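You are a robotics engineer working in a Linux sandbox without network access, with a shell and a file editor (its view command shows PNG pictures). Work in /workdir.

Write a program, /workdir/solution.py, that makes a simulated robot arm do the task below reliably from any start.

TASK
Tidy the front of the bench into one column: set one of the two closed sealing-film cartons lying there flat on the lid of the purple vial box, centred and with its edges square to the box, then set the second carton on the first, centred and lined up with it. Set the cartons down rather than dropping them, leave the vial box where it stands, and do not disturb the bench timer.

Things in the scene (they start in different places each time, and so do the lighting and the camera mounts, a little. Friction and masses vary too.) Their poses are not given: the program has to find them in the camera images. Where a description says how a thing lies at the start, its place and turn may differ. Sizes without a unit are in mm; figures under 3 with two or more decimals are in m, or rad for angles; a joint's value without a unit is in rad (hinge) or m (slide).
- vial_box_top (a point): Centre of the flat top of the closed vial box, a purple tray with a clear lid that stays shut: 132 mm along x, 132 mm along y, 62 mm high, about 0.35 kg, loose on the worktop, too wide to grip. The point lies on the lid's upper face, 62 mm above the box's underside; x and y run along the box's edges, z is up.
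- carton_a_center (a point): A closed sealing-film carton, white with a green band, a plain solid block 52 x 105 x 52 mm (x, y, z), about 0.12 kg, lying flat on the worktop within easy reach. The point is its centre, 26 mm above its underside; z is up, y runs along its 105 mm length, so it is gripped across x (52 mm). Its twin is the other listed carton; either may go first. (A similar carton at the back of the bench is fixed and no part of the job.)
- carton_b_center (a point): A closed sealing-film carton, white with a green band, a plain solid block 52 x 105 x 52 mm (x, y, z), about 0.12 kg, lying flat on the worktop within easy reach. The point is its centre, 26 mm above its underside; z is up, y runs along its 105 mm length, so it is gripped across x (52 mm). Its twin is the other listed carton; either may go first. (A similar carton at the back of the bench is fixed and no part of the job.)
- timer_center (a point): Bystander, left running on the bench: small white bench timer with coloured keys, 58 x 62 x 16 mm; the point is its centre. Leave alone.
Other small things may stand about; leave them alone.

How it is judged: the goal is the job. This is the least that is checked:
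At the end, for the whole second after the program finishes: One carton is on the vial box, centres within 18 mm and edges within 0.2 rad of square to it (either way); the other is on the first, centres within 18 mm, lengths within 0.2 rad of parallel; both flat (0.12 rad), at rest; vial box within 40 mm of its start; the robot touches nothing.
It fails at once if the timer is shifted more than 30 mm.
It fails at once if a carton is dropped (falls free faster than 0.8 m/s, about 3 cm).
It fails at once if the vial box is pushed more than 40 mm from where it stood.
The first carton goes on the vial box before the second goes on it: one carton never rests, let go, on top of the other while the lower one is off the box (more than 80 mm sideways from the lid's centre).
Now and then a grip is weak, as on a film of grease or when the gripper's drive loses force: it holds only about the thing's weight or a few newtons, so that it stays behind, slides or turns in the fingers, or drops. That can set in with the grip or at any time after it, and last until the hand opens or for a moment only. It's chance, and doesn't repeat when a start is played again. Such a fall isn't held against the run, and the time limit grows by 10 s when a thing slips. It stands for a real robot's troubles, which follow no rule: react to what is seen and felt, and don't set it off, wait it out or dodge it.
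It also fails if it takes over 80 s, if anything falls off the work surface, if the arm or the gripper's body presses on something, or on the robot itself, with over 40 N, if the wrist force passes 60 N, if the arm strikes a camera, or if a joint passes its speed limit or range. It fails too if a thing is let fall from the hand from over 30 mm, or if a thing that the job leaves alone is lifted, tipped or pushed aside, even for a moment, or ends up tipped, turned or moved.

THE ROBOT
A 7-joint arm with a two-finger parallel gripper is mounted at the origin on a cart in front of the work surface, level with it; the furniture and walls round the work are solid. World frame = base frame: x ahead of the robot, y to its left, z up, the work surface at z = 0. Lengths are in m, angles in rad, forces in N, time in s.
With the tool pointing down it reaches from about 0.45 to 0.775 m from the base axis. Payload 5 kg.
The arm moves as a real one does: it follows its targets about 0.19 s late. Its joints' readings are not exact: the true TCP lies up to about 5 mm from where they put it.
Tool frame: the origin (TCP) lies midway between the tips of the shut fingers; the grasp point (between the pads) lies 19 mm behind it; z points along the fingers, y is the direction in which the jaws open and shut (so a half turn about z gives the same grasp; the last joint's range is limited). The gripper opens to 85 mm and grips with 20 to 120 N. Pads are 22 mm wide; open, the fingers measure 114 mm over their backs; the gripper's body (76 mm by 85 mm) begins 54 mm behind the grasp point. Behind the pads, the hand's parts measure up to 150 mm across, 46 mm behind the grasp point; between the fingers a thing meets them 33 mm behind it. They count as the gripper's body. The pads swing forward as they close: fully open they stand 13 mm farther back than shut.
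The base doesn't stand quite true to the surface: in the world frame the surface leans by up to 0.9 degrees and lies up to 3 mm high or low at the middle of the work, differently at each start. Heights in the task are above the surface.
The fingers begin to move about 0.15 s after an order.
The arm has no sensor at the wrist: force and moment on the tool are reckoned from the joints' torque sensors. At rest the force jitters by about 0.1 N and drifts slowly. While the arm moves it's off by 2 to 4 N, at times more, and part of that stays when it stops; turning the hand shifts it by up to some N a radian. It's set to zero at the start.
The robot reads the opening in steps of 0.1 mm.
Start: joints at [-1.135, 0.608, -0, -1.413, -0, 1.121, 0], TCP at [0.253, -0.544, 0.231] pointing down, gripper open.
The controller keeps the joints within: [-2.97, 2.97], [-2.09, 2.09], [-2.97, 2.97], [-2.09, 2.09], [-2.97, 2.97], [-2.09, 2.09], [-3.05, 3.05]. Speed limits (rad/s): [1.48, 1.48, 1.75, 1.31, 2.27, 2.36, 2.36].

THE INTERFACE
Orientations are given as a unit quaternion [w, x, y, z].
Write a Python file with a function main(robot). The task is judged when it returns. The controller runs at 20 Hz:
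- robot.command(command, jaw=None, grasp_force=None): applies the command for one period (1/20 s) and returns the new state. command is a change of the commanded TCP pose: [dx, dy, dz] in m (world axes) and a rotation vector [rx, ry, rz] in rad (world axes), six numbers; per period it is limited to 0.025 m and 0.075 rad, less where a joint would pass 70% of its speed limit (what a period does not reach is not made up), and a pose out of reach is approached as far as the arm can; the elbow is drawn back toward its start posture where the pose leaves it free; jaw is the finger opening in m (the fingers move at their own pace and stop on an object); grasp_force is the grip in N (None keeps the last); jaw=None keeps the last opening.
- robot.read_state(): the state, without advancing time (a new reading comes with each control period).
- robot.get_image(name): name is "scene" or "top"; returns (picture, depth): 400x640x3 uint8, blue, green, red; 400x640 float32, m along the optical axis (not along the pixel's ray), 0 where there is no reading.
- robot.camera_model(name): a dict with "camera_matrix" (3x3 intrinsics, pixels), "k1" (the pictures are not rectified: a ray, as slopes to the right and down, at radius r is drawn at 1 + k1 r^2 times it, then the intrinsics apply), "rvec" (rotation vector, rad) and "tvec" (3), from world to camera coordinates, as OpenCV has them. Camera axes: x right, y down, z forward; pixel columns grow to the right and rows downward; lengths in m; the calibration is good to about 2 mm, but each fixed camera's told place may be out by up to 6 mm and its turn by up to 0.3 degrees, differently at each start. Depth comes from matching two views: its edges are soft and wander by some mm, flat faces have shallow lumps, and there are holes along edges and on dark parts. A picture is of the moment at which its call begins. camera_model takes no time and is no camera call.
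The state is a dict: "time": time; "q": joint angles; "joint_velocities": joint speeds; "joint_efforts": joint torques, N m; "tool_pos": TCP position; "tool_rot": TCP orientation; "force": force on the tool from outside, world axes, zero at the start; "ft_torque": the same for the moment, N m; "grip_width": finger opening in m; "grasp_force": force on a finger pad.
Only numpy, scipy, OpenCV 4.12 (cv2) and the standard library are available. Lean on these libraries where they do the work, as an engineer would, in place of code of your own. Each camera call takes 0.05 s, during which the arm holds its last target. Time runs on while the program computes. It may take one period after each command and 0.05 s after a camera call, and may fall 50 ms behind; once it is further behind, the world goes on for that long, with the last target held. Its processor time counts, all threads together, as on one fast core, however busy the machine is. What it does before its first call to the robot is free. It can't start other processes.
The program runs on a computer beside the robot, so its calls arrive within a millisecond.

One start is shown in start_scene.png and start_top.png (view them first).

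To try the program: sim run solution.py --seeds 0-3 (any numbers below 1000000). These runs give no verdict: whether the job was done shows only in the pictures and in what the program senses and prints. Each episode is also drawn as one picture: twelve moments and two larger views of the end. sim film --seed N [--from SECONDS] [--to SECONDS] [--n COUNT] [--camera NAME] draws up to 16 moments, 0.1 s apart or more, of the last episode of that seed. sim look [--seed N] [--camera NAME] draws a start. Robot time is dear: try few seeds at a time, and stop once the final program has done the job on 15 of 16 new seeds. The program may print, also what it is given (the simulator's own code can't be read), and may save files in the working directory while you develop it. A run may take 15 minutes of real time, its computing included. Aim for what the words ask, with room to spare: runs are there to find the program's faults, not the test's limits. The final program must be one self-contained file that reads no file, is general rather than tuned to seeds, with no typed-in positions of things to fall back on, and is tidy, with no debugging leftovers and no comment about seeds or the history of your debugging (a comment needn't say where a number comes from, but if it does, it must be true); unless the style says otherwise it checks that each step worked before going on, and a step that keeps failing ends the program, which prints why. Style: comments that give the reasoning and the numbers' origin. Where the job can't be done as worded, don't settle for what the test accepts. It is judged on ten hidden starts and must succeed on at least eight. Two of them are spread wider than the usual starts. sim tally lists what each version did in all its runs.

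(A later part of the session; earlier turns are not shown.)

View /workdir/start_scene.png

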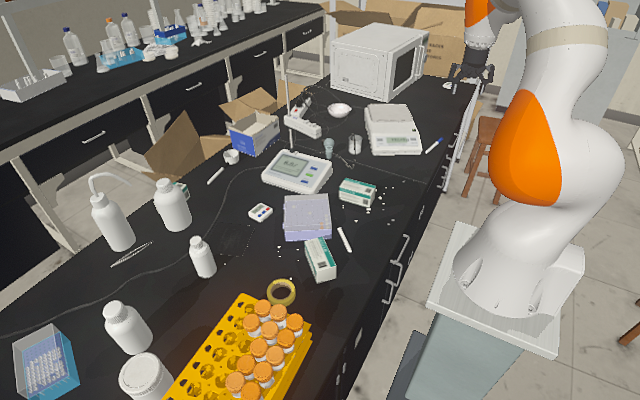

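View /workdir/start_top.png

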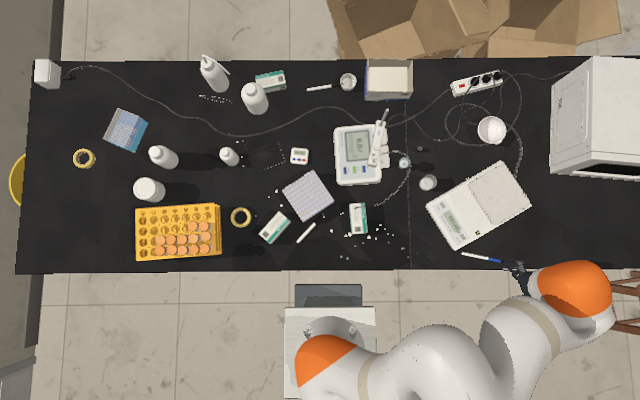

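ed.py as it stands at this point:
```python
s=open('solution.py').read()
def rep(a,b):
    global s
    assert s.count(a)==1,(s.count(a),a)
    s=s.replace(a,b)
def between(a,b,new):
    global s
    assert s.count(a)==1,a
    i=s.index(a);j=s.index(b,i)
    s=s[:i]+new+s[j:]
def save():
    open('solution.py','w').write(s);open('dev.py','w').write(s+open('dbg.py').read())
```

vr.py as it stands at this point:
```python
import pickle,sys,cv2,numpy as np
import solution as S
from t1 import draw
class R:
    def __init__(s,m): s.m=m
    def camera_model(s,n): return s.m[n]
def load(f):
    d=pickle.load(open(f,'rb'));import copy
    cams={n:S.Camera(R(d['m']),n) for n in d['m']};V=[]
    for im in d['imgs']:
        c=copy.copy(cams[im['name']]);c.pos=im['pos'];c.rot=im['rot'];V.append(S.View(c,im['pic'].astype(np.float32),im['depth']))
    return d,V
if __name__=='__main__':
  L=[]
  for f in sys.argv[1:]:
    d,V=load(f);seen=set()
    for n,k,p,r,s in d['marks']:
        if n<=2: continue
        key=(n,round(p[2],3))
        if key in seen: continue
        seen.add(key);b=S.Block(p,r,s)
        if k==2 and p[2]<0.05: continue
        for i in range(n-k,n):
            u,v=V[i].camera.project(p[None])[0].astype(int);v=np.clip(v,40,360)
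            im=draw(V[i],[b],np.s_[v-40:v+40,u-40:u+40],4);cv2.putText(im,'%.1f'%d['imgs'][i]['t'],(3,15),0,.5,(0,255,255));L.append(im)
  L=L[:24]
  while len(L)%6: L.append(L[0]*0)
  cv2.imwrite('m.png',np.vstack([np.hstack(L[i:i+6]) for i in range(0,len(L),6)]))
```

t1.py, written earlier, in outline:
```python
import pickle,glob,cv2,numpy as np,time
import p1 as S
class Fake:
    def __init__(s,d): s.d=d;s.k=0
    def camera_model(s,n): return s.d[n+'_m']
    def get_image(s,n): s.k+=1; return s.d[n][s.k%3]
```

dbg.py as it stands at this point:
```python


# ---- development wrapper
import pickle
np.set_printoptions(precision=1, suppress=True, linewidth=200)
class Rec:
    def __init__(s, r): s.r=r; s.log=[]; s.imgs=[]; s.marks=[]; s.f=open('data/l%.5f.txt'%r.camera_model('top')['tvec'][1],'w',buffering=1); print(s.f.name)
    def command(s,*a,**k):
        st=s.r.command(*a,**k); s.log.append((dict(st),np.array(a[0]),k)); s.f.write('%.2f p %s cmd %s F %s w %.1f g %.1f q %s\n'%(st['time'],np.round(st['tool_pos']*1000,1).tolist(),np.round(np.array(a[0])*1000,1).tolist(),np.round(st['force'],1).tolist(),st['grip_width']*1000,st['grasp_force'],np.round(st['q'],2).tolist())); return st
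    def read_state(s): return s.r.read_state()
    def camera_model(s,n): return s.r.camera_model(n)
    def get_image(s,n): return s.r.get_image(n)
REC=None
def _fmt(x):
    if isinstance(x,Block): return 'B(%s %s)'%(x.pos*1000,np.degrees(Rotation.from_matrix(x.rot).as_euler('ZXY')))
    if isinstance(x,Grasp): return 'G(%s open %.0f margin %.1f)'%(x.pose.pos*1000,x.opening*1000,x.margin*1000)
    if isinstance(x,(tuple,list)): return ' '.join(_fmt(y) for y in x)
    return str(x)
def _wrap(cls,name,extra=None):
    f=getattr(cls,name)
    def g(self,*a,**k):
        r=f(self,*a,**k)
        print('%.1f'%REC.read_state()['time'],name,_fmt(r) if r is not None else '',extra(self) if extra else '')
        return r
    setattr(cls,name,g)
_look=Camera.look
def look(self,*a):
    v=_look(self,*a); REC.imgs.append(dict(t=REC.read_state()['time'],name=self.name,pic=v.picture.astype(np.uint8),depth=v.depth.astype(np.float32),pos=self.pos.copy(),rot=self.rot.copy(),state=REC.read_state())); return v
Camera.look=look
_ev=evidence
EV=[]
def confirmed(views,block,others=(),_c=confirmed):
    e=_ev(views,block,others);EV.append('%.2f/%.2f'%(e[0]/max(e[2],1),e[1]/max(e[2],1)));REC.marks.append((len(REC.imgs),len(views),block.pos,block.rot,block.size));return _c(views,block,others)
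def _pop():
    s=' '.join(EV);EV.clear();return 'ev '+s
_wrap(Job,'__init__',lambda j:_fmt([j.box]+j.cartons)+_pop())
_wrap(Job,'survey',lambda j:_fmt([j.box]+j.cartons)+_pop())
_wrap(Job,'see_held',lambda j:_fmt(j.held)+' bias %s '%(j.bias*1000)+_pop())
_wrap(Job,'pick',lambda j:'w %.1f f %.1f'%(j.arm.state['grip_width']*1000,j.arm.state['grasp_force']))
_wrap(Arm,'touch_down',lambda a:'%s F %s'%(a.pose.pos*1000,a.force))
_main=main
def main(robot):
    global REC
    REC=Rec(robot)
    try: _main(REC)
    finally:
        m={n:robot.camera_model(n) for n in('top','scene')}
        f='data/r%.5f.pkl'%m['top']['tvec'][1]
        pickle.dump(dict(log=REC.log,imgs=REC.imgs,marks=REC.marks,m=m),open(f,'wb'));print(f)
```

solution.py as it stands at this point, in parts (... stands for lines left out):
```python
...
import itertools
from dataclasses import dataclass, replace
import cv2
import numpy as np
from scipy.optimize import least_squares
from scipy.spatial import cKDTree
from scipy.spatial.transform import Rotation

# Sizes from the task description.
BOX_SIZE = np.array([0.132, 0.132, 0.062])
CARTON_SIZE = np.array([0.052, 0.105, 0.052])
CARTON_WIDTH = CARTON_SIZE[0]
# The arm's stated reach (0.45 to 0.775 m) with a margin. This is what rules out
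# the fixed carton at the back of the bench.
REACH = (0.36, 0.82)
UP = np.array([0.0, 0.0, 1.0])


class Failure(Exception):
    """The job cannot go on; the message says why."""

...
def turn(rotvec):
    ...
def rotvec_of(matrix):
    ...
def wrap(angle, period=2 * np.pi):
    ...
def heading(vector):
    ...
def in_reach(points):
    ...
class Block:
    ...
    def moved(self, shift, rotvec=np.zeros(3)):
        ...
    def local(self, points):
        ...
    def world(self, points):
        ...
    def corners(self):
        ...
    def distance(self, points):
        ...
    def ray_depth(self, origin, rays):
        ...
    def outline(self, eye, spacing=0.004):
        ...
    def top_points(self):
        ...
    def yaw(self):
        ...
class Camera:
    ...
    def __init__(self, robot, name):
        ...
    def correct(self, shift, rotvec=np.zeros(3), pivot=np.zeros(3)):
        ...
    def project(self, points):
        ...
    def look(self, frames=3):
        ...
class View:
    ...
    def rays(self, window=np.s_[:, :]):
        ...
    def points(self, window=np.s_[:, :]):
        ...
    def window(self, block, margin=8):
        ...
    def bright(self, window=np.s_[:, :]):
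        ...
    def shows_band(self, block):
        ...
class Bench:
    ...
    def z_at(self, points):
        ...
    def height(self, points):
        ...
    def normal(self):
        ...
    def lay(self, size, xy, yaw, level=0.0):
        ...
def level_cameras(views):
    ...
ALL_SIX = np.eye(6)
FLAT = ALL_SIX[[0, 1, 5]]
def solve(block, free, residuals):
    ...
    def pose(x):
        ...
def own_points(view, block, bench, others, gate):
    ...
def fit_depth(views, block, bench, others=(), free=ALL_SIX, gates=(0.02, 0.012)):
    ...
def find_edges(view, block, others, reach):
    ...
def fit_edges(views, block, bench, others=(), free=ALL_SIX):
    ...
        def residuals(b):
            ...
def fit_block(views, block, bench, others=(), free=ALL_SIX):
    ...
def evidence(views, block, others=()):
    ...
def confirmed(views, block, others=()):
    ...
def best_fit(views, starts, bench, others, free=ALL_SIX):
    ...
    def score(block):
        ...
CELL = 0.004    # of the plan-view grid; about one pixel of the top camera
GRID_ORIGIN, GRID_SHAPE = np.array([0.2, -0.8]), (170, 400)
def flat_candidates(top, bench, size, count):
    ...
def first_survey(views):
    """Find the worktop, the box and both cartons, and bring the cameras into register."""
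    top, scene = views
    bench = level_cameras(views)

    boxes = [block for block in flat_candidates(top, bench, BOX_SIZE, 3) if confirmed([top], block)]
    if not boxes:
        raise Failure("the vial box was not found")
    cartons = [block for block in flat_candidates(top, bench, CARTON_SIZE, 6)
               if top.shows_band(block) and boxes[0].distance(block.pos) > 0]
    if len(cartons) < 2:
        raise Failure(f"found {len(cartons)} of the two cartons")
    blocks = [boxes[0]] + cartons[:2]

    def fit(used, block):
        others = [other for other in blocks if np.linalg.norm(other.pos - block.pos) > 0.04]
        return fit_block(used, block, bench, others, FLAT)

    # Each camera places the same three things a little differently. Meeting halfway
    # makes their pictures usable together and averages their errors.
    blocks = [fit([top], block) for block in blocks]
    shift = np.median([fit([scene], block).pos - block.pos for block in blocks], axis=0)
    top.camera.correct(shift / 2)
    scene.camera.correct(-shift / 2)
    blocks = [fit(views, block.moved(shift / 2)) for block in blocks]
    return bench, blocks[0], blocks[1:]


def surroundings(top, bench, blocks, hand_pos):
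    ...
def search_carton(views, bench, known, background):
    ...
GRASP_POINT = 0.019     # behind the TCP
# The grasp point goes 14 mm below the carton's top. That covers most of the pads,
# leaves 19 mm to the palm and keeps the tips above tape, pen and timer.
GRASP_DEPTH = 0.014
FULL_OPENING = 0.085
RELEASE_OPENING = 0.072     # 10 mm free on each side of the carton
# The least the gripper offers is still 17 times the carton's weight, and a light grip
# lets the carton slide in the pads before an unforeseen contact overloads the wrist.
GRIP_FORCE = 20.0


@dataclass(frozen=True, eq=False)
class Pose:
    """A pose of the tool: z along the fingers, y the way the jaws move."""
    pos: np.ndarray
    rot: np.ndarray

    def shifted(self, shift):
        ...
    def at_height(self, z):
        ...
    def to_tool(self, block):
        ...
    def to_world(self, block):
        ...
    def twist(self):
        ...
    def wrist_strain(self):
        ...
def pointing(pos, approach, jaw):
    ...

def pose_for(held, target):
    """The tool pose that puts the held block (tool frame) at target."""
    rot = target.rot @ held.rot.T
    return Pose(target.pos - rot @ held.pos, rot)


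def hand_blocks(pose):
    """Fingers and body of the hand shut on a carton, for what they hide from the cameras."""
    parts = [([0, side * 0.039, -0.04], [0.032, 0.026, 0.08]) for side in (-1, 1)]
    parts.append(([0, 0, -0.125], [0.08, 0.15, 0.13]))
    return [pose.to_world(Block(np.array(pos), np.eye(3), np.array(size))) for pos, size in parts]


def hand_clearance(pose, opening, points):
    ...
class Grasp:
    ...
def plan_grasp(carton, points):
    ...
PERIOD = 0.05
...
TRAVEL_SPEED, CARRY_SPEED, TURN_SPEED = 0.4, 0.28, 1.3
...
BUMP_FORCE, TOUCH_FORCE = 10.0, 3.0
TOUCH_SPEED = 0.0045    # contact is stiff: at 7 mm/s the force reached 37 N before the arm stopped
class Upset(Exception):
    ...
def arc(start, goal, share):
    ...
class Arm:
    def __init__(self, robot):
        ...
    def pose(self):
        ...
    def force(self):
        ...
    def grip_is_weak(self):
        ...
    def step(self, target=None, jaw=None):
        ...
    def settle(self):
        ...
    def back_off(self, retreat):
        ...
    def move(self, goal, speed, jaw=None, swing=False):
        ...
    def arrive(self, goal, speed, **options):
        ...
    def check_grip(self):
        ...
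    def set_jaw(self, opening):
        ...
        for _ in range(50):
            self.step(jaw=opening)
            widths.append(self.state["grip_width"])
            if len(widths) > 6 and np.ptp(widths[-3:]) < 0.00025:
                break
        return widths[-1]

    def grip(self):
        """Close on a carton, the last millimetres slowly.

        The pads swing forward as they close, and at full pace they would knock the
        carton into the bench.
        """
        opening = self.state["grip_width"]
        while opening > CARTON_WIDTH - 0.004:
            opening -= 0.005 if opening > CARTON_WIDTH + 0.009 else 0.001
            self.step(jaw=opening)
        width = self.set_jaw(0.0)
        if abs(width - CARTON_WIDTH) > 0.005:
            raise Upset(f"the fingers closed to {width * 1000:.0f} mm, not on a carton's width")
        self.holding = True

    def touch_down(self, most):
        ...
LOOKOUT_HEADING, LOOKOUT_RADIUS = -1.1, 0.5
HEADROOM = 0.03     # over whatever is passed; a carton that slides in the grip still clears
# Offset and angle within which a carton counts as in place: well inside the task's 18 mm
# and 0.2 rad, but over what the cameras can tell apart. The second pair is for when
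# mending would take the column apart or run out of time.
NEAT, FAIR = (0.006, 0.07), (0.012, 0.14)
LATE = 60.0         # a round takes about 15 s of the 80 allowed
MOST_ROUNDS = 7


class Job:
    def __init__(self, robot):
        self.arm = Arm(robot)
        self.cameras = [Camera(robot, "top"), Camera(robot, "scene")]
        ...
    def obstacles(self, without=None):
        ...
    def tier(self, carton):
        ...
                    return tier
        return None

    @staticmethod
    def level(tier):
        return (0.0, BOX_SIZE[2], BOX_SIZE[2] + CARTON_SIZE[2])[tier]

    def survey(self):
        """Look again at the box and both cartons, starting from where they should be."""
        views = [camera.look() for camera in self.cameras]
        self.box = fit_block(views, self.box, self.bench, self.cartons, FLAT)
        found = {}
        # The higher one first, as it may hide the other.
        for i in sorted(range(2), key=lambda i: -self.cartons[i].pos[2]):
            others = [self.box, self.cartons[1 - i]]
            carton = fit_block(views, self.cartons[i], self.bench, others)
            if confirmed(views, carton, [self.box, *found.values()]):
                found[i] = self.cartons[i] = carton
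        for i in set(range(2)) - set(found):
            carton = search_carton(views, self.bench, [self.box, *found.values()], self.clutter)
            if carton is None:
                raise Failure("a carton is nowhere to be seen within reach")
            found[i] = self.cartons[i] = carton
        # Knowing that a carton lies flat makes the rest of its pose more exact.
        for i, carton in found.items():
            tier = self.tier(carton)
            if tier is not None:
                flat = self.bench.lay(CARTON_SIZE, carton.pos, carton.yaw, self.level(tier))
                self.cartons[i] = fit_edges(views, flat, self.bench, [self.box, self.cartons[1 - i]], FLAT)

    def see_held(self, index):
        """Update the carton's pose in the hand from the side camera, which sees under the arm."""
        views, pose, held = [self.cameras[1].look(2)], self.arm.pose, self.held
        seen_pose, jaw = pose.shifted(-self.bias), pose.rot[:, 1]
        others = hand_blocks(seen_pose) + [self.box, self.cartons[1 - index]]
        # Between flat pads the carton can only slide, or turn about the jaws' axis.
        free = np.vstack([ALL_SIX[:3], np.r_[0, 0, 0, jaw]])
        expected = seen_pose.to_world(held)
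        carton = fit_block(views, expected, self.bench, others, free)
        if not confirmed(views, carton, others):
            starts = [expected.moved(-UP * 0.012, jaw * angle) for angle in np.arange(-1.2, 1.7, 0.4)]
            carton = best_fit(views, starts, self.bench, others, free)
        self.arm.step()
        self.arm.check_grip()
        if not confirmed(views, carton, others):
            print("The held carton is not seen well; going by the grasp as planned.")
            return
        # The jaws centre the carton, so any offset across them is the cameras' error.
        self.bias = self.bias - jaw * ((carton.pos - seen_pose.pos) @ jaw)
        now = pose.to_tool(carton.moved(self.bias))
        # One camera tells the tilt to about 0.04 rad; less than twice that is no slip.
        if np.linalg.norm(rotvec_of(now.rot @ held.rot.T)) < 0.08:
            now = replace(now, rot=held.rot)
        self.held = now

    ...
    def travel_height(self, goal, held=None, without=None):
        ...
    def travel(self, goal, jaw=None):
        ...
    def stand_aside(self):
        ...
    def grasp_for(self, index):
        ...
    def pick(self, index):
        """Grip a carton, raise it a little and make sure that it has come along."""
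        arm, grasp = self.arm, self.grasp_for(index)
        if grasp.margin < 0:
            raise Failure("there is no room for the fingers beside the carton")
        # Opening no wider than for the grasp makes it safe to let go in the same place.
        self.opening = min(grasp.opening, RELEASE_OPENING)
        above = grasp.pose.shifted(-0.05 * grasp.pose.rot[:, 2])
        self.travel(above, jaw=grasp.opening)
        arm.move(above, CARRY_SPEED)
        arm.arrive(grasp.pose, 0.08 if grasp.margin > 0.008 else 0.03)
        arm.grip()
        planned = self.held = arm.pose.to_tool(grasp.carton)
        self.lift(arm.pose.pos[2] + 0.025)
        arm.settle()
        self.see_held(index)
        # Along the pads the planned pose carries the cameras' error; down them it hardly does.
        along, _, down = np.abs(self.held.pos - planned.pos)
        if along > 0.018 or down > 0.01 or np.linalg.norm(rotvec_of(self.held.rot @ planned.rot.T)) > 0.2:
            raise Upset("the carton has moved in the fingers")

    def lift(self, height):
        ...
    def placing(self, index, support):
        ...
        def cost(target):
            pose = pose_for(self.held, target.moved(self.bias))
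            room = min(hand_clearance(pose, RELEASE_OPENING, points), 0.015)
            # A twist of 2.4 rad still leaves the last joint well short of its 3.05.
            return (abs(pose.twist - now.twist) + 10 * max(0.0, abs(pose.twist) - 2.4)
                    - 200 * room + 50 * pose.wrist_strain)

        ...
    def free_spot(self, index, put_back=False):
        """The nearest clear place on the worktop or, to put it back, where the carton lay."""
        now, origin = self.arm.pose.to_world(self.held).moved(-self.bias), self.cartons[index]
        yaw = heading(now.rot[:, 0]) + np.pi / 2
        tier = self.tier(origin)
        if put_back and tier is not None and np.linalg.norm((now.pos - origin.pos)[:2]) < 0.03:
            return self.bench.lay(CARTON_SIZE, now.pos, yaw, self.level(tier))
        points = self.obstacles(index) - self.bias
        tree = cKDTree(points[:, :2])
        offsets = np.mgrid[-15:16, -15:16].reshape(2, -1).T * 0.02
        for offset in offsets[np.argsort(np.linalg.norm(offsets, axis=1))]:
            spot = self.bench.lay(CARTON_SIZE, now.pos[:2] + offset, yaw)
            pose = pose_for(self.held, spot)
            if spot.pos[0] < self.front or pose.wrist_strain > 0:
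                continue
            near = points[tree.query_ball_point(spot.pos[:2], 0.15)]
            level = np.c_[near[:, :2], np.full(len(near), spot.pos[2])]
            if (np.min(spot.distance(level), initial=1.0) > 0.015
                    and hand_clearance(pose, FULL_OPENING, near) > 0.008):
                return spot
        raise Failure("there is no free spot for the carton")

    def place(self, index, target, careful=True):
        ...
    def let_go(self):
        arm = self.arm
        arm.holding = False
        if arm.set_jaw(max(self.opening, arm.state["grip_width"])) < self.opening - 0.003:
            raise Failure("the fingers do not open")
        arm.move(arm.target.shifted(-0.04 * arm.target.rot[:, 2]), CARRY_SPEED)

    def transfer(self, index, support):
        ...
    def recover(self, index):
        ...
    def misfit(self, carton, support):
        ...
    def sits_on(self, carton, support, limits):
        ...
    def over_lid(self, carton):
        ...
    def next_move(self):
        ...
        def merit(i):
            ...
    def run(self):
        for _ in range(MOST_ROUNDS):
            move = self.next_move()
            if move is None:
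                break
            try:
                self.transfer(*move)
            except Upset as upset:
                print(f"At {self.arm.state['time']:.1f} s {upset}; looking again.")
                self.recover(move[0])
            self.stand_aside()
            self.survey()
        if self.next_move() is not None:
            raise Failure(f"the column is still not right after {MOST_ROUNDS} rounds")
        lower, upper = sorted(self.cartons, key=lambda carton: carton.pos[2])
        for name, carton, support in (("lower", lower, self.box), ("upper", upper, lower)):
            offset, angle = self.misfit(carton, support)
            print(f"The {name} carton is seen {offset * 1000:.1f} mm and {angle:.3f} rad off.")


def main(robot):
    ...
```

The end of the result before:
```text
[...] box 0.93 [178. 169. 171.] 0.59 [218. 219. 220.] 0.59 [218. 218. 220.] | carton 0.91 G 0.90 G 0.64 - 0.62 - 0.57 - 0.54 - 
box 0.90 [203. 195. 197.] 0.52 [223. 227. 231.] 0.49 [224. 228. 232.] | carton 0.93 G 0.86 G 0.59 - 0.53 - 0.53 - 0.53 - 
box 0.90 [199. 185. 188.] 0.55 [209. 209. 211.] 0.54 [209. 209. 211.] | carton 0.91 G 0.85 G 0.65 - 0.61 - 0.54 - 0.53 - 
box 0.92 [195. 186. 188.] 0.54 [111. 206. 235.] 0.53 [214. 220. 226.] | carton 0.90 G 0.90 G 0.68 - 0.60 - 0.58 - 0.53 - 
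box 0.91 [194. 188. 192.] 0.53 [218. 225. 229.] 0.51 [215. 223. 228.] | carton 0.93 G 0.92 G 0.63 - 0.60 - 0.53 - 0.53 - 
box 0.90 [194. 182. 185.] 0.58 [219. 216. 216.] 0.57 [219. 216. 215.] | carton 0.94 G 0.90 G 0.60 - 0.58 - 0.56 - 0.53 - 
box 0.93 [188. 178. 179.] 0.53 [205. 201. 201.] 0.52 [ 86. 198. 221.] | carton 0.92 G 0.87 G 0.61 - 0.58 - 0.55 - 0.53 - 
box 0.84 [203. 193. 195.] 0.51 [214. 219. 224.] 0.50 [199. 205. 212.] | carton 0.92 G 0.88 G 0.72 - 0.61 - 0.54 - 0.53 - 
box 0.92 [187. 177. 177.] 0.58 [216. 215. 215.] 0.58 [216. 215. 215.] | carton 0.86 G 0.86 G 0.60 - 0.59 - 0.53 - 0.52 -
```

```bash
cd /workdir; python3 - <<'E'
from ed import *
rep("REACH = (0.36, 0.82)","REACH = (0.30, 0.86)")
rep("# The arm's stated reach (0.45 to 0.775 m) with a margin. This is what rules out\n# the fixed carton","# The arm's stated reach (0.45 to 0.775 m), widened to take in whole things. This is what\n# rules out the fixed carton")
save()
E
cat > stage.py <<'E'

_tr=Job.transfer
DONE=[]
def transfer(self,index,support):
    global plan_grasp
    if DONE: return _tr(self,index,support)
    DONE.append(1);c=self.cartons[index];old=c
    if MODE=='stand':
        pg=plan_grasp
        def fake(carton,points):
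            g=pg(carton,points);c=g.carton;j,l,n=c.rot.T
            s=1 if l[:2]@c.pos[:2]>0 else -1
            DONE.append(s)
            a=-(n+s*l)/np.sqrt(2)
            return Grasp(pointing(c.pos+s*l*.034+n*.012+GRASP_POINT*a,a,j),.085,.016,1,c)
        plan_grasp=fake;self.pick(index);plan_grasp=pg
        now=self.arm.pose.to_world(self.held).moved(-self.bias)
        t=now.moved(0*UP,now.rot[:,0]*DONE[-1]*np.pi/2)
    else:
        self.pick(index);now=self.arm.pose.to_world(self.held).moved(-self.bias)
    if MODE=='lean':
        ax=[s*self.box.rot[:,k] for k in(0,1) for s in(1,-1)];d=max(ax,key=lambda a:a@(c.pos-self.box.pos))
        yaw=min((heading(d),heading(-d)),key=lambda y:abs(wrap(y-now.yaw)))
        t=self.bench.lay(CARTON_SIZE,self.box.pos+d*.12,yaw).moved(0*UP,np.cross(UP,d)*0.85)
        t=t.moved(UP*(self.bench.z_at(t.pos)-t.corners()[:,2].min()))
        while t.distance(self.box.top_points()).min()>0.003: t=t.moved(-d*.001)
    if MODE=='lid':
        t=self.bench.lay(CARTON_SIZE,self.box.pos+[.03,-.03,0],now.yaw+.4,.062)
    else: t=t.moved(UP*(self.bench.z_at(t.pos)-t.corners()[:,2].min()))
    print('STAGE',_fmt(t))
    self.place(index,t);self.cartons[index]=old
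Job.transfer=transfer
E
for m in stand lean lid; do (cat dev.py; echo "MODE='$m'"; cat stage.py) > st_$m.py; done
sim run st_stand.py --seeds 7 | grep -v data/r;  sim run st_lean.py --seeds 10| grep -v data/r;  sim run st_lid.py --seeds 9| grep -v data/r
```

```text
seed 7: ran (74.38 s, 0.88 s of it while the program computed)
  peaks (forces smoothed over 0.04 s; joint_speed as a share of its limit): {'wrist_N': 11.25, 'joint_speed': 0.57}
  printed:
    data/l0.53355.txt
    0.7 __init__  B([534.3 158.2  33. ] [-12.5   0.8  -0.4]) B([ 358.1 -257.2   21. ] [-69.7   0.8   0.5]) B([447.9 -72.4  24.2] [-54.4   0.8   0.3])ev 0.96/0.01 0.85/0.01 0.90/0.00
    7.5 see_held  B([-15.1   0.   15.8] [ -89.9  -45.  -179.9]) bias [ 0.8 -1.1 -0. ] ev 0.94/0.03 0.94/0.03
    7.5 pick  w 51.9 f 20.9
    STAGE B([446.1 -71.8  51.2] [146.9  89.1 158.7])
    At 13.7 s the arm cannot reach the pose; looking again.
    13.9 see_held  B([-20.3  -0.   13.7] [ -89.9  -45.  -179.9]) bias [ 2.6 -3.4 -0.1] ev 0.80/0.03 0.80/0.03
    18.5 see_held  B([-14.1   0.   16. ] [ -89.9  -45.  -179.9]) bias [ 1.2 -1.6 -0.1] ev 0.85/0.04 0.85/0.04
    23.3 touch_down True [465.3 -96.   22.7] F [-2.6  2.3  0.9]
    27.8 survey  B([534.3 158.1  33. ] [-12.5   0.8  -0.4]) B([ 358.  -257.2   21. ] [-69.6   0.8   0.5]) B([ 446.7 -106.6   23.7] [-51.4   0.9   0.2])ev 0.91/0.04 0.95/0.02
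    34.0 see_held  B([-0.5  0.  -0.4] [ -89.9    0.  -180. ]) bias [ 3.3 -4.2 -0.1] ev 0.84/0.03 0.84/0.03
    34.0 pick  w 51.6 f 21.2
    36.7 see_held  B([-3.5  0.   1.3] [ -89.9    0.  -180. ]) bias [ 2.9 -4.2 -0.1] ev 0.90/0.01 0.90/0.01
    39.7 touch_down True [538.  157.7  89.2] F [-5.1 -1.   0.3]
    44.8 survey  B([534.4 158.1  33. ] [-12.3   0.8  -0.4]) B([ 358.  -257.1   21. ] [-69.8   0.8   0.5]) B([532.8 160.7  89.9] [-12.4   0.8  -0.4])ev 0.95/0.02 0.95/0.01
    At 49.9 s the grip is weak; looking again.
    50.1 see_held  B([ 0.3 -0.  -5.1] [ -89.9    0.  -180. ]) bias [ 2.8 -3.8 -0.1] ev 0.91/0.04 0.91/0.04
    51.4 touch_down False [ 361.1 -260.9    9.9] F [-3.9  1.2  2.3]
    No touch was felt on setting down; the next look will tell.
    55.5 survey  B([534.5 158.6  33. ] [-12.2   0.8  -0.4]) B([ 357.9 -256.4   21. ] [-70.    0.8   0.5]) B([532.9 160.6  89.9] [-12.7   0.8  -0.4])ev 0.95/0.02 0.96/0.01
    61.3 see_held  B([ 0.4  0.  -4.3] [ -89.9    0.  -180. ]) bias [ 2.6 -3.2 -0.1] ev 0.87/0.04 0.87/0.04
    61.3 pick  w 51.7 f 21.2
    65.1 see_held  B([-3.  -0.  -5.2] [ -89.9    0.  -180. ]) bias [ 3.7 -3.5 -0.1] ev 0.93/0.02 0.93/0.02
    68.1 touch_down True [537.4 160.5 135.3] F [-6.7 -1.9  1. ]
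    73.0 survey  B([534.4 157.9  33. ] [-12.4   0.8  -0.4]) B([531.8 164.9 141.9] [-13.1   0.8  -0.4]) B([533.7 159.4  89.9] [-12.8   0.8  -0.4])ev 0.90/0.04 0.98/0.01
    The lower carton is seen 2.2 mm and 0.007 rad off.
    The upper carton is seen 6.3 mm and 0.005 rad off.
seed 7 drawn, picture: /workdir/pics/film_28_7.png
1 run
seed 10: ran (57.03 s, 0.88 s of it while the program computed)
  peaks (forces smoothed over 0.04 s; joint_speed as a share of its limit): {'wrist_N': 8.05, 'joint_speed': 0.53}
  printed:
    data/l0.53977.txt
    0.7 __init__  B([472.1 256.2  31.1] [-73.8  -0.4   0.6]) B([418.4 -75.2  23.8] [-78.1  -0.4   0.6]) B([ 493.4 -201.4   22.1] [41.5  0.7  0. ])ev 0.92/0.04 0.87/0.01 0.87/0.01
    6.9 see_held  B([-0.1 -0.  -6.2] [ -90.   -0. -180.]) bias [ 0.3 -1.6 -0. ] ev 0.92/0.04 0.92/0.04
    6.9 pick  w 51.7 f 21.2
    STAGE B([502.6 151.6  55.8] [-163.8  -49.3   -0.3])
    10.6 see_held  B([ 9.3  0.  -8.8] [ -90.   -0. -180.]) bias [ 3.4 -0.7 -0. ] ev 0.81/0.03 0.81/0.03
    14.4 touch_down True [502.4 163.4  56.4] F [-0.7  0.   4.8]
    19.5 survey  B([472.1 255.9  31.1] [-73.8  -0.4   0.6]) B([501.5 153.1  56.1] [15.1 49.1 -0.2]) B([ 493.5 -201.4   22.1] [41.3  0.7  0. ])ev 0.05/0.93 0.94/0.01 0.83/0.05
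    27.3 see_held  B([-6.9  0.  -6.4] [-90.   -3.2 180. ]) bias [ 3.6 -0.7 -0. ] ev 0.86/0.03 0.86/0.03
    27.3 pick  w 51.8 f 21.0
    30.3 see_held  B([-4.4  0.  -6.7] [-90.   -3.2 180. ]) bias [ 3.2 -0.8 -0. ] ev 0.94/0.00 0.94/0.00
    33.1 touch_down True [474.2 259.3  82.5] F [ 2.8 -1.3  1.8]
    38.8 survey  B([472.  256.7  31.1] [-73.8  -0.4   0.6]) B([471.1 257.7  88.1] [17.1  0.6  0.3]) B([ 493.5 -201.4   22.1] [41.4  0.7  0. ])ev 0.91/0.03 0.94/0.01
    44.5 see_held  B([ 0.7 -0.  -6. ] [-90.   0. 180.]) bias [ 3.8 -0.2 -0. ] ev 0.99/0.00 0.99/0.00
    44.5 pick  w 51.7 f 21.1
    48.3 see_held  B([ 3.1 -0.  -8. ] [-90.   0. 180.]) bias [ 2.6 -0.6 -0. ] ev 0.95/0.01 0.95/0.01
    50.9 touch_down True [472.7 260.4 132.7] F [-0.2 -0.3  2.2]
    55.7 survey  B([472.  256.4  31.1] [-73.9  -0.4   0.6]) B([472.  256.6  88.1] [16.4  0.6  0.3]) B([469.8 259.3 140.2] [-163.5   -0.6   -0.3])ev 0.87/0.06 1.00/0.00
    The lower carton is seen 0.8 mm and 0.006 rad off.
    The upper carton is seen 4.1 mm and 0.002 rad off.
seed 10 drawn, picture: /workdir/pics/film_29_10.png
1 run
seed 9: ran (75.17 s, 1.02 s of it while the program computed)
  peaks (forces smoothed over 0.04 s; joint_speed as a share of its limit): {'wrist_N': 18.8, 'joint_speed': 0.42}
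  printed:
    data/l0.54854.txt
    0.6 __init__  B([433.5  17.6  31.8] [-28.1  -0.5   0.3]) B([ 444.3 -172.1   27.6] [51.   0.2  0.5]) B([518.8 144.1  25.5] [-77.   -0.5  -0.2])ev 0.92/0.04 0.17/0.00 0.49/0.14
    8.1 see_held  B([ 0.5 -0.  -6.1] [ -90.   -0. -180.]) bias [ 0.1 -0.3  0. ] ev 0.96/0.00 0.96/0.00
    8.1 pick  w 51.7 f 21.2
    STAGE B([463.5 -12.4  88.7] [-54.1  -0.6   0.1])
    10.1 see_held  B([-0.7  0.  -5.8] [ -90.   -0. -180.]) bias [ 0.8 -1.4 -0. ] ev 0.88/0.03 0.88/0.03
    13.0 touch_down True [464.7 -13.7  82. ] F [-4.7  3.1  4.3]
    17.4 survey  B([433.6  17.5  31.8] [-28.1  -0.5   0.3]) B([ 444.4 -172.3   27.7] [51.1  0.2  0.5]) B([463.9 -11.6  88.7] [125.2   0.6  -0.1])ev 0.87/0.02 0.03/0.95 0.88/0.06
    At 22.9 s the grip is weak; looking again.
    23.0 see_held  B([-0.8 -0.  -6.9] [ -89.9    0.  -180. ]) bias [ 0.7 -1.2 -0. ] ev 0.89/0.01 0.89/0.01
    24.8 touch_down False [464.7 -12.8  75.8] F [-2.9  3.8  1.1]
    No touch was felt on setting down; the next look will tell.
    29.1 survey  B([433.5  17.6  31.8] [-28.   -0.5   0.3]) B([ 444.3 -172.1   27.7] [51.1  0.2  0.5]) B([463.6 -11.   88.7] [-55.9  -0.6   0. ])ev 0.88/0.06 0.95/0.02
    At 35.0 s the grip is weak; looking again.
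    35.2 see_held  B([-0.7  0.   6.7] [ -89.9    0.  -180. ]) bias [ 0.3 -0.6  0. ] ev 0.88/0.02 0.88/0.02
    37.9 touch_down True [464.2 -12.   94.4] F [-3.   4.7 -1. ]
    42.0 survey  B([433.6  17.6  31.8] [-28.   -0.5   0.3]) B([ 444.4 -172.1   27.7] [51.1  0.2  0.5]) B([463.2 -10.4  88.7] [-56.7  -0.6   0. ])ev 0.87/0.05 0.96/0.01
    48.1 see_held  B([-0.6  0.  -5.7] [ -89.9    0.  -180. ]) bias [ 0.4 -0.7  0. ] ev 0.85/0.03 0.85/0.03
    48.1 pick  w 51.7 f 21.2
    49.5 see_held  B([-0.9 -0.  -4.5] [ -89.9    0.  -180. ]) bias [ 0.6 -0.8 -0. ] ev 0.88/0.00 0.88/0.00
    52.7 touch_down True [434.4  17.7  81.9] F [-5.8  3.3  1.5]
    57.5 survey  B([433.6  17.5  31.8] [-28.1  -0.5   0.3]) B([ 444.3 -172.3   27.7] [51.1  0.2  0.5]) B([433.2  20.1  88.8] [-28.6  -0.5   0.3])ev 0.90/0.05 0.95/0.01
    63.1 see_held  B([ 0.5  0.  -3.3] [ -90.   -0. -180.]) bias [-0.  -1.6  0. ] ev 0.98/0.00 0.98/0.00
    63.1 pick  w 51.7 f 21.2
    66.4 see_held  B([ 0.5 -0.  -5.6] [ -90.   -0. -180.]) bias [ 0.8 -2.   0. ] ev 0.88/0.03 0.88/0.03
    69.2 touch_down True [433.7  17.9 134.5] F [-5.1  3.2  1.9]
    73.8 survey  B([433.6  17.5  31.8] [-28.1  -0.5   0.3]) B([432.1  23.2 140.8] [-27.8  -0.5   0.3]) B([432.7  20.   88.8] [-27.8  -0.5   0.3])ev 0.86/0.07 0.97/0.00
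    The lower carton is seen 2.6 mm and 0.005 rad off.
    The upper carton is seen 3.1 mm and 0.000 rad off.
seed 9 drawn, picture: /workdir/pics/film_30_9.png
1 run
```

View /workdir/pics/film_29_10.png

```bash
cd /workdir; python3 - <<'E'
import vr,solution as S,numpy as np,cv2
from t1 import draw
np.set_printoptions(precision=1,suppress=True)
d,V=vr.load('data/r0.53355.pkl')
bench=S.level_cameras([S.View(__import__('copy').copy(v.camera),v.picture,v.depth) for v in V[:2]])
ms=[S.Block(*m[2:]) for m in d['marks'][-2:]];box=bench.lay(S.BOX_SIZE,np.array([.5344,.158]),np.radians(-12.4+90))
for v in V[-2:]:
    for b,o in ((ms[0],ms[1]),(ms[1],ms[0])):
        f=bench.lay(S.CARTON_SIZE,b.pos,b.yaw,.114 if b.pos[2]>.11 else .062)
        print(v.camera.name,S.fit_edges([v],f,bench,[box,o],S.FLAT).pos*1000,S.fit_block([v],f,bench,[box,o]).pos*1000)
L=[]
for v in (V[-3],V[-2],V[-1]):
    u,w=v.camera.project(ms[0].pos[None])[0].astype(int);sl=np.s_[w-40:w+45,u-40:u+40]
    L.append(draw(v,[],sl,7))
cv2.imwrite('m.png',np.hstack(L))
E
```

View /workdir/m.png

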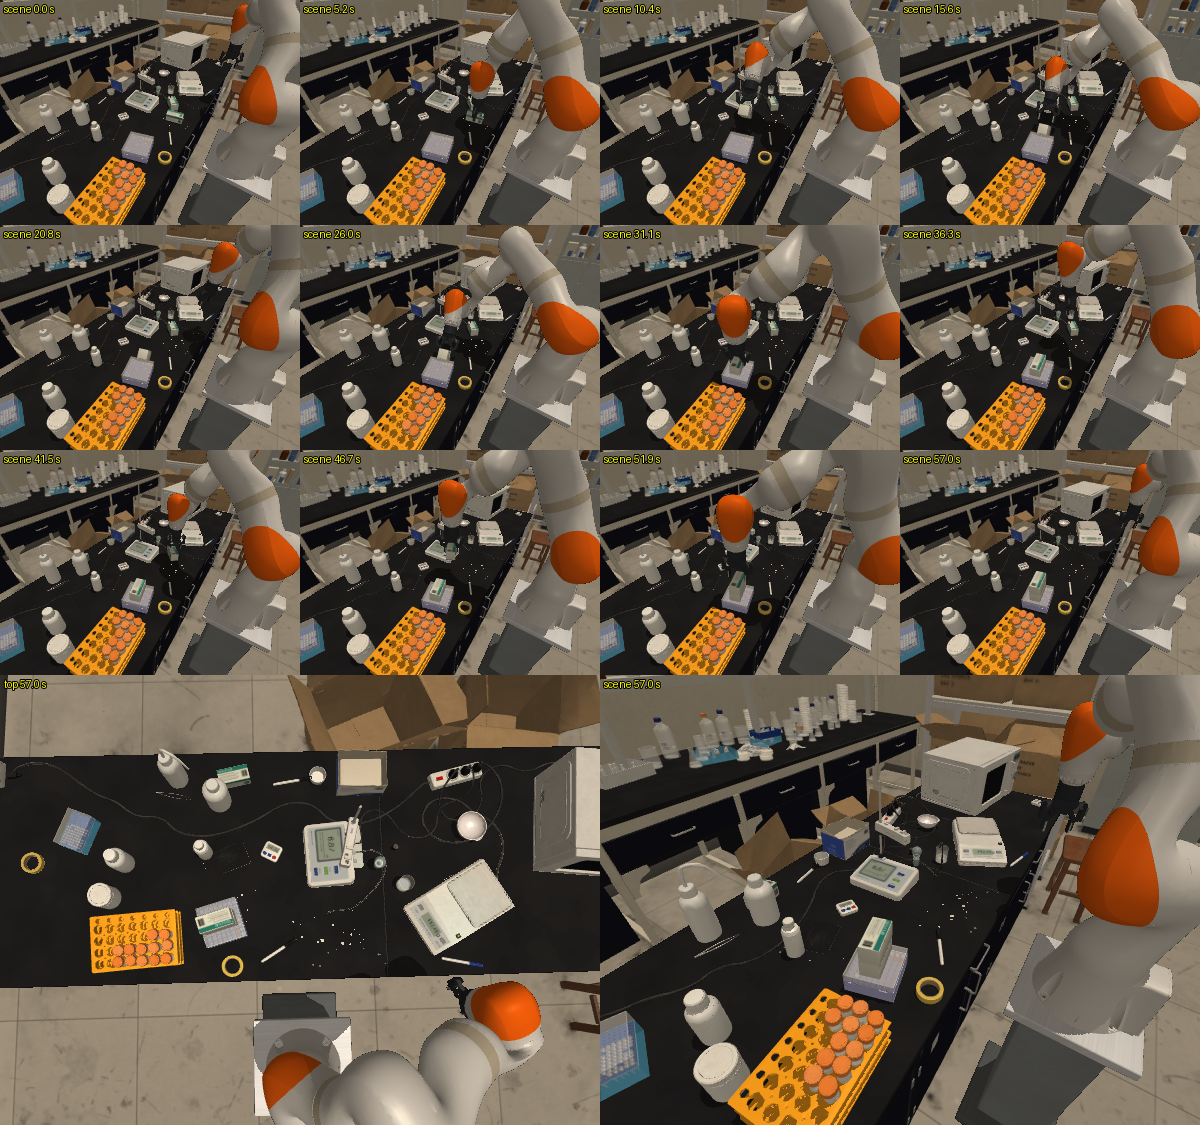

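```text
top [531.8 166.5 141.9] [531.7 165.8 143.5]
top [531.1 161.2  89.9] [533.4 162.8  92.9]
scene [532.2 162.1 141.9] [533.4 160.6 139.9]
scene [533.8 159.1  89.9] [534.  158.9  89.6]
```

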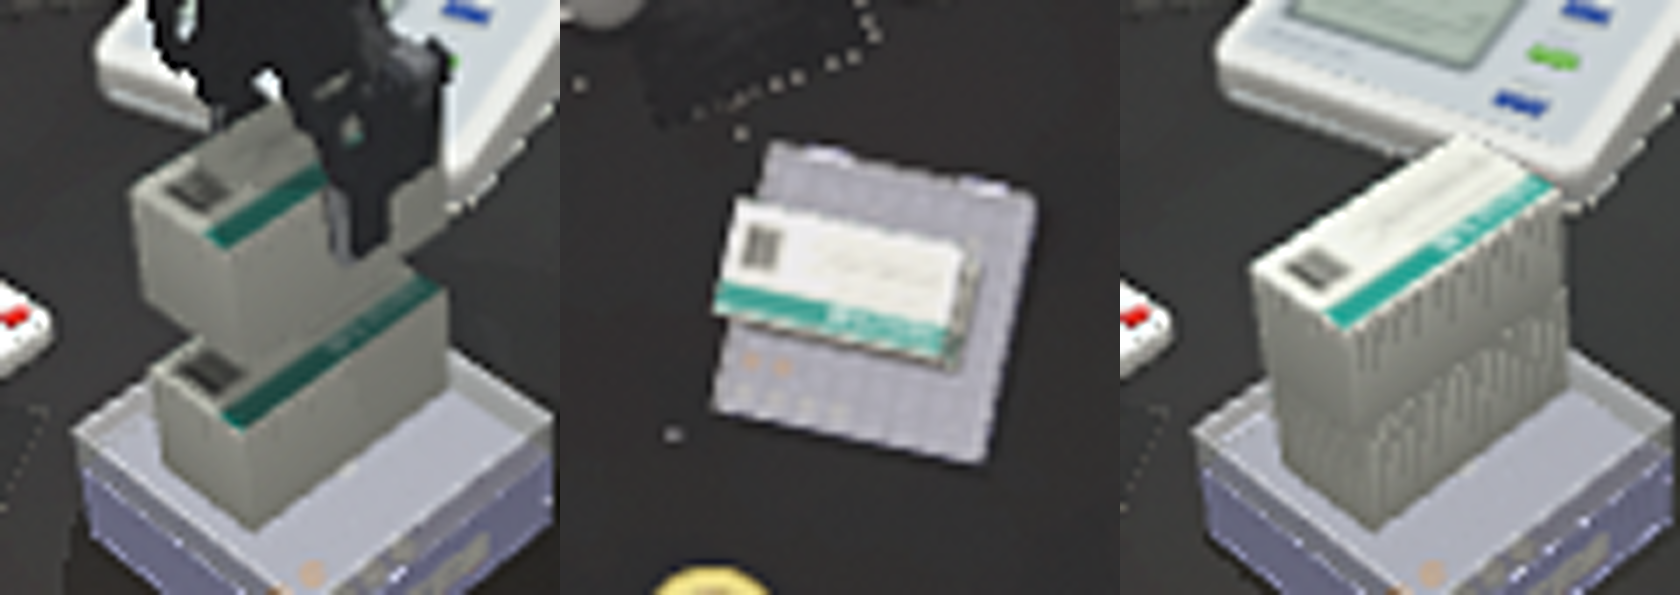

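```bash
cd /workdir; python3 - <<'E'
from ed import *
rep("""    # Each camera places the same three things a little differently. Meeting halfway
    # makes their pictures usable together and averages their errors.
""","""    # Each camera places the same things a little differently. Meeting halfway makes their
    # pictures usable together and averages their errors. They are matched at the box,
    # where the millimetres count; the cartons only guard against a bad fit there.
""")
rep("""    shift = np.median([fit([scene], block).pos - block.pos for block in blocks], axis=0)
""","""    shifts = [fit([scene], block).pos - block.pos for block in blocks]
    usual = np.median(shifts, axis=0)
    shift = usual + np.clip(shifts[0] - usual, -0.005, 0.005)
""")
between("    def survey(self):","    def see_held",'''    def track(self, views, hand=()):
        """Refit the cartons from where they should be; returns those that are not there."""
        found = []
        # The higher one first, as it may hide the other.
        for i in sorted(range(2), key=lambda i: -self.cartons[i].pos[2]):
            carton = fit_block(views, self.cartons[i], self.bench, [self.box, self.cartons[1 - i], *hand])
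            if confirmed(views, carton, [self.box, *(self.cartons[k] for k in found), *hand]):
                self.cartons[i] = carton
                found.append(i)
        for i in found:
            self.flatten(views, i, hand)
        return [i for i in range(2) if i not in found]

    def flatten(self, views, index, hand=()):
        """Knowing that a carton lies flat makes the rest of its pose more exact."""
        carton = self.cartons[index]
        tier = self.tier(carton)
        if tier is not None:
            flat = self.bench.lay(CARTON_SIZE, carton.pos, carton.yaw, self.level(tier))
            others = [self.box, self.cartons[1 - index], *hand]
            self.cartons[index] = fit_edges(views, flat, self.bench, others, FLAT)

    def survey(self):
        """Stand aside and look at box and cartons with both cameras."""
        self.stand_aside()
        views = [camera.look() for camera in self.cameras]
        self.box = fit_block(views, self.box, self.bench, self.cartons, FLAT)
        lost = self.track(views)
        while lost:
            known = [self.box] + [carton for i, carton in enumerate(self.cartons) if i not in lost]
            carton = search_carton(views, self.bench, known, self.clutter)
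            if carton is None:
                raise Failure("a carton is nowhere to be seen within reach")
            index = lost.pop()
            self.cartons[index] = carton
            self.flatten(views, index)

    def glance(self):
        """Whether the side camera alone sees both cartons lying flat where they should.

        That saves the 6 s of swinging aside and back.
        """
        self.arm.settle()
        hand = hand_blocks(self.arm.pose.shifted(-self.bias), self.arm.state["grip_width"])
        lost = self.track([self.cameras[1].look()], hand)
        return not lost and all(self.tier(carton) is not None for carton in self.cartons)

''')
rep('''def hand_blocks(pose):
    """Fingers and body of the hand shut on a carton, for what they hide from the cameras."""
    parts = [([0, side * 0.039, -0.04]''','''def hand_blocks(pose, opening=CARTON_WIDTH):
    """Rough blocks for the fingers and the hand's body, for what they hide from the cameras."""
    parts = [([0, side * (opening / 2 + 0.013), -0.04]''')
between("            try:\n                self.transfer","        if self.next_move() is not None",'''            hurried = False
            try:
                self.transfer(*move)
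            except Upset as upset:
                print(f"At {self.arm.state['time']:.1f} s {upset}; looking again.")
                self.recover(move[0])
                hurried = True
            if not ((hurried or self.arm.state["time"] > LATE) and self.glance()):
                self.survey()
''')
rep("""        self.travel(above, jaw=grasp.opening)
        arm.move(above, CARRY_SPEED)
""","""        # After a put-back the open hand is there already.
        if np.linalg.norm(arm.pose.pos - above.pos) > 0.02 or arm.state["grip_width"] < self.opening - 0.003:
            self.travel(above, jaw=grasp.opening)
        if abs(arm.state["grip_width"] - grasp.opening) > 0.002:
            arm.open(grasp.opening)
        arm.move(above, CARRY_SPEED)
""")
rep('''    def grip(self):''','''    def open(self, opening):
        self.holding = False
        if abs(self.set_jaw(opening) - opening) > 0.003:
            raise Failure("the fingers do not open")

    def grip(self):''')
rep("""        arm.holding = False
        if arm.set_jaw(max(self.opening, arm.state["grip_width"])) < self.opening - 0.003:
            raise Failure("the fingers do not open")
""","""        arm.open(max(self.opening, arm.state["grip_width"]))
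""")
rep("""        for offset in offsets[np.argsort(np.linalg.norm(offsets, axis=1))]:
            spot = self.bench.lay(CARTON_SIZE, now.pos[:2] + offset, yaw)
            pose = pose_for(self.held, spot)
            if spot.pos[0] < self.front or pose.wrist_strain > 0:
""","""        offsets = offsets[np.argsort(np.linalg.norm(offsets, axis=1))]
        for offset, swivel in itertools.product(offsets, (0, -0.8, 0.8)):
            spot = self.bench.lay(CARTON_SIZE, now.pos[:2] + offset, yaw + swivel)
            pose = pose_for(self.held, spot)
            if spot.pos[0] < self.front or pose.wrist_strain > 0 or abs(pose.twist) > MOST_TWIST:
""")
rep("""            # A twist of 2.4 rad still leaves the last joint well short of its 3.05.
""","")
rep("abs(pose.twist) - 2.4)","abs(pose.twist) - MOST_TWIST)")
rep("GRIP_FORCE = 20.0\n","GRIP_FORCE = 20.0\nMOST_TWIST = 2.4    # leaves the last joint well short of its 3.05 rad\n")
rep("MOST_ROUNDS = 7","MOST_ROUNDS = 9")
save()
d=open('dbg.py').read().replace("_wrap(Job,'pick'","_wrap(Job,'glance',lambda j:_fmt(j.cartons)+_pop())\n_wrap(Job,'pick'");open('dbg.py','w').write(d);save()
E
(cat dev.py; echo "MODE='stand'"; cat stage.py) > st_stand.py
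sim run st_stand.py --seeds 11 | grep -v data/r
```

```text
seed 11: ran (75.65 s, 1.35 s of it while the program computed)
  peaks (forces smoothed over 0.04 s; joint_speed as a share of its limit): {'wrist_N': 26.92, 'joint_speed': 0.6}
  printed:
    data/l0.55505.txt
    0.7 __init__  B([419.6  32.7  28.5] [-26.   -0.3  -0.4]) B([ 471.5 -201.7   25.4] [-23.8  -0.3  -0.4]) B([549.2 224.6  22.6] [ 0.5 -0.4 -0.2])ev 0.93/0.04 0.49/0.09 0.89/0.01
    The held carton is not seen well; going by the grasp as planned.
    9.2 see_held  B([-15.6  -0.   13.8] [ -90.  -45. -180.]) bias [0. 0. 0.] ev 0.02/0.00 0.03/0.00
    9.2 pick  w 52.1 f 20.9
    STAGE B([549.2 224.6  49.4] [ 28.1  89.5 -27.6])
    13.8 see_held  B([-18.3   0.   14.7] [ -90.  -45. -180.]) bias [9.7 0.1 0. ] ev 0.97/0.00 0.97/0.00
    16.6 touch_down True [558.8 227.5  72.5] F [ 1.7 -0.4  2.4]
    22.2 survey  B([419.6  32.7  28.5] [-26.   -0.3  -0.4]) B([ 471.5 -201.7   25.4] [-23.9  -0.3  -0.4]) B([550.3 225.3  48.5] [-30.4  89.4 -60.1])ev 0.94/0.02 0.21/0.48 0.91/0.04
    29.8 see_held  B([-18.5  -0.   14.3] [-90.  -43.6 180. ]) bias [10.4  0.1  0. ] ev 0.99/0.00 0.99/0.00
    29.8 pick  w 51.9 f 20.9
    The held carton is not seen well; going by the grasp as planned.
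    34.2 see_held  B([-18.5  -0.   14.3] [-90.  -43.6 180. ]) bias [10.4  0.1  0. ] ev 0.19/0.02 0.19/0.02
    37.2 touch_down True [560.1 248.2  21.6] F [ 0.9  6.6 -1.1]
    42.8 survey  B([419.6  32.7  28.5] [-26.   -0.3  -0.4]) B([ 471.4 -201.6   25.4] [-24.1  -0.3  -0.4]) B([552.6 225.8  22.6] [ 0.6 -0.4 -0.2])ev 0.95/0.01 0.97/0.01
    50.8 see_held  B([-0.5 -0.  -7.2] [ -90.    0. -180.]) bias [10.6  0.1  0. ] ev 0.99/0.00 0.99/0.00
    50.8 pick  w 51.7 f 21.1
    53.2 see_held  B([ 0.9 -0.  -8.3] [ -90.    0. -180.]) bias [9.4 0.7 0. ] ev 0.86/0.05 0.86/0.05
    55.8 touch_down True [428.4  32.2  77.2] F [1.4 2.4 7.7]
    60.7 survey  B([419.6  32.6  28.5] [-26.   -0.3  -0.4]) B([ 471.5 -201.8   25.4] [-23.9  -0.3  -0.4]) B([419.2  33.2  85.5] [-26.7  -0.3  -0.4])ev 0.95/0.02 0.94/0.02
    67.5 see_held  B([-2.   0.   0.7] [ -89.9   -0.  -180. ]) bias [9.8 0.5 0. ] ev 0.82/0.05 0.82/0.05
    67.5 pick  w 51.6 f 21.1
    70.2 see_held  B([-2.1 -0.  -0.3] [ -89.9   -0.  -180. ]) bias [9.5 0.6 0. ] ev 0.89/0.04 0.89/0.04
    72.8 touch_down True [429.5  35.9 137.2] F [0.7 2.4 8.3]
    74.3 glance True B([419.2  31.9 137.5] [-28.5  -0.3  -0.4]) B([419.4  32.   85.5] [-25.8  -0.3  -0.4])ev 0.91/0.03 0.98/0.01
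    The lower carton is seen 1.0 mm and 0.004 rad off.
    The upper carton is seen 0.6 mm and 0.047 rad off.
seed 11 drawn, picture: /workdir/pics/film_31_11.png
1 run
```

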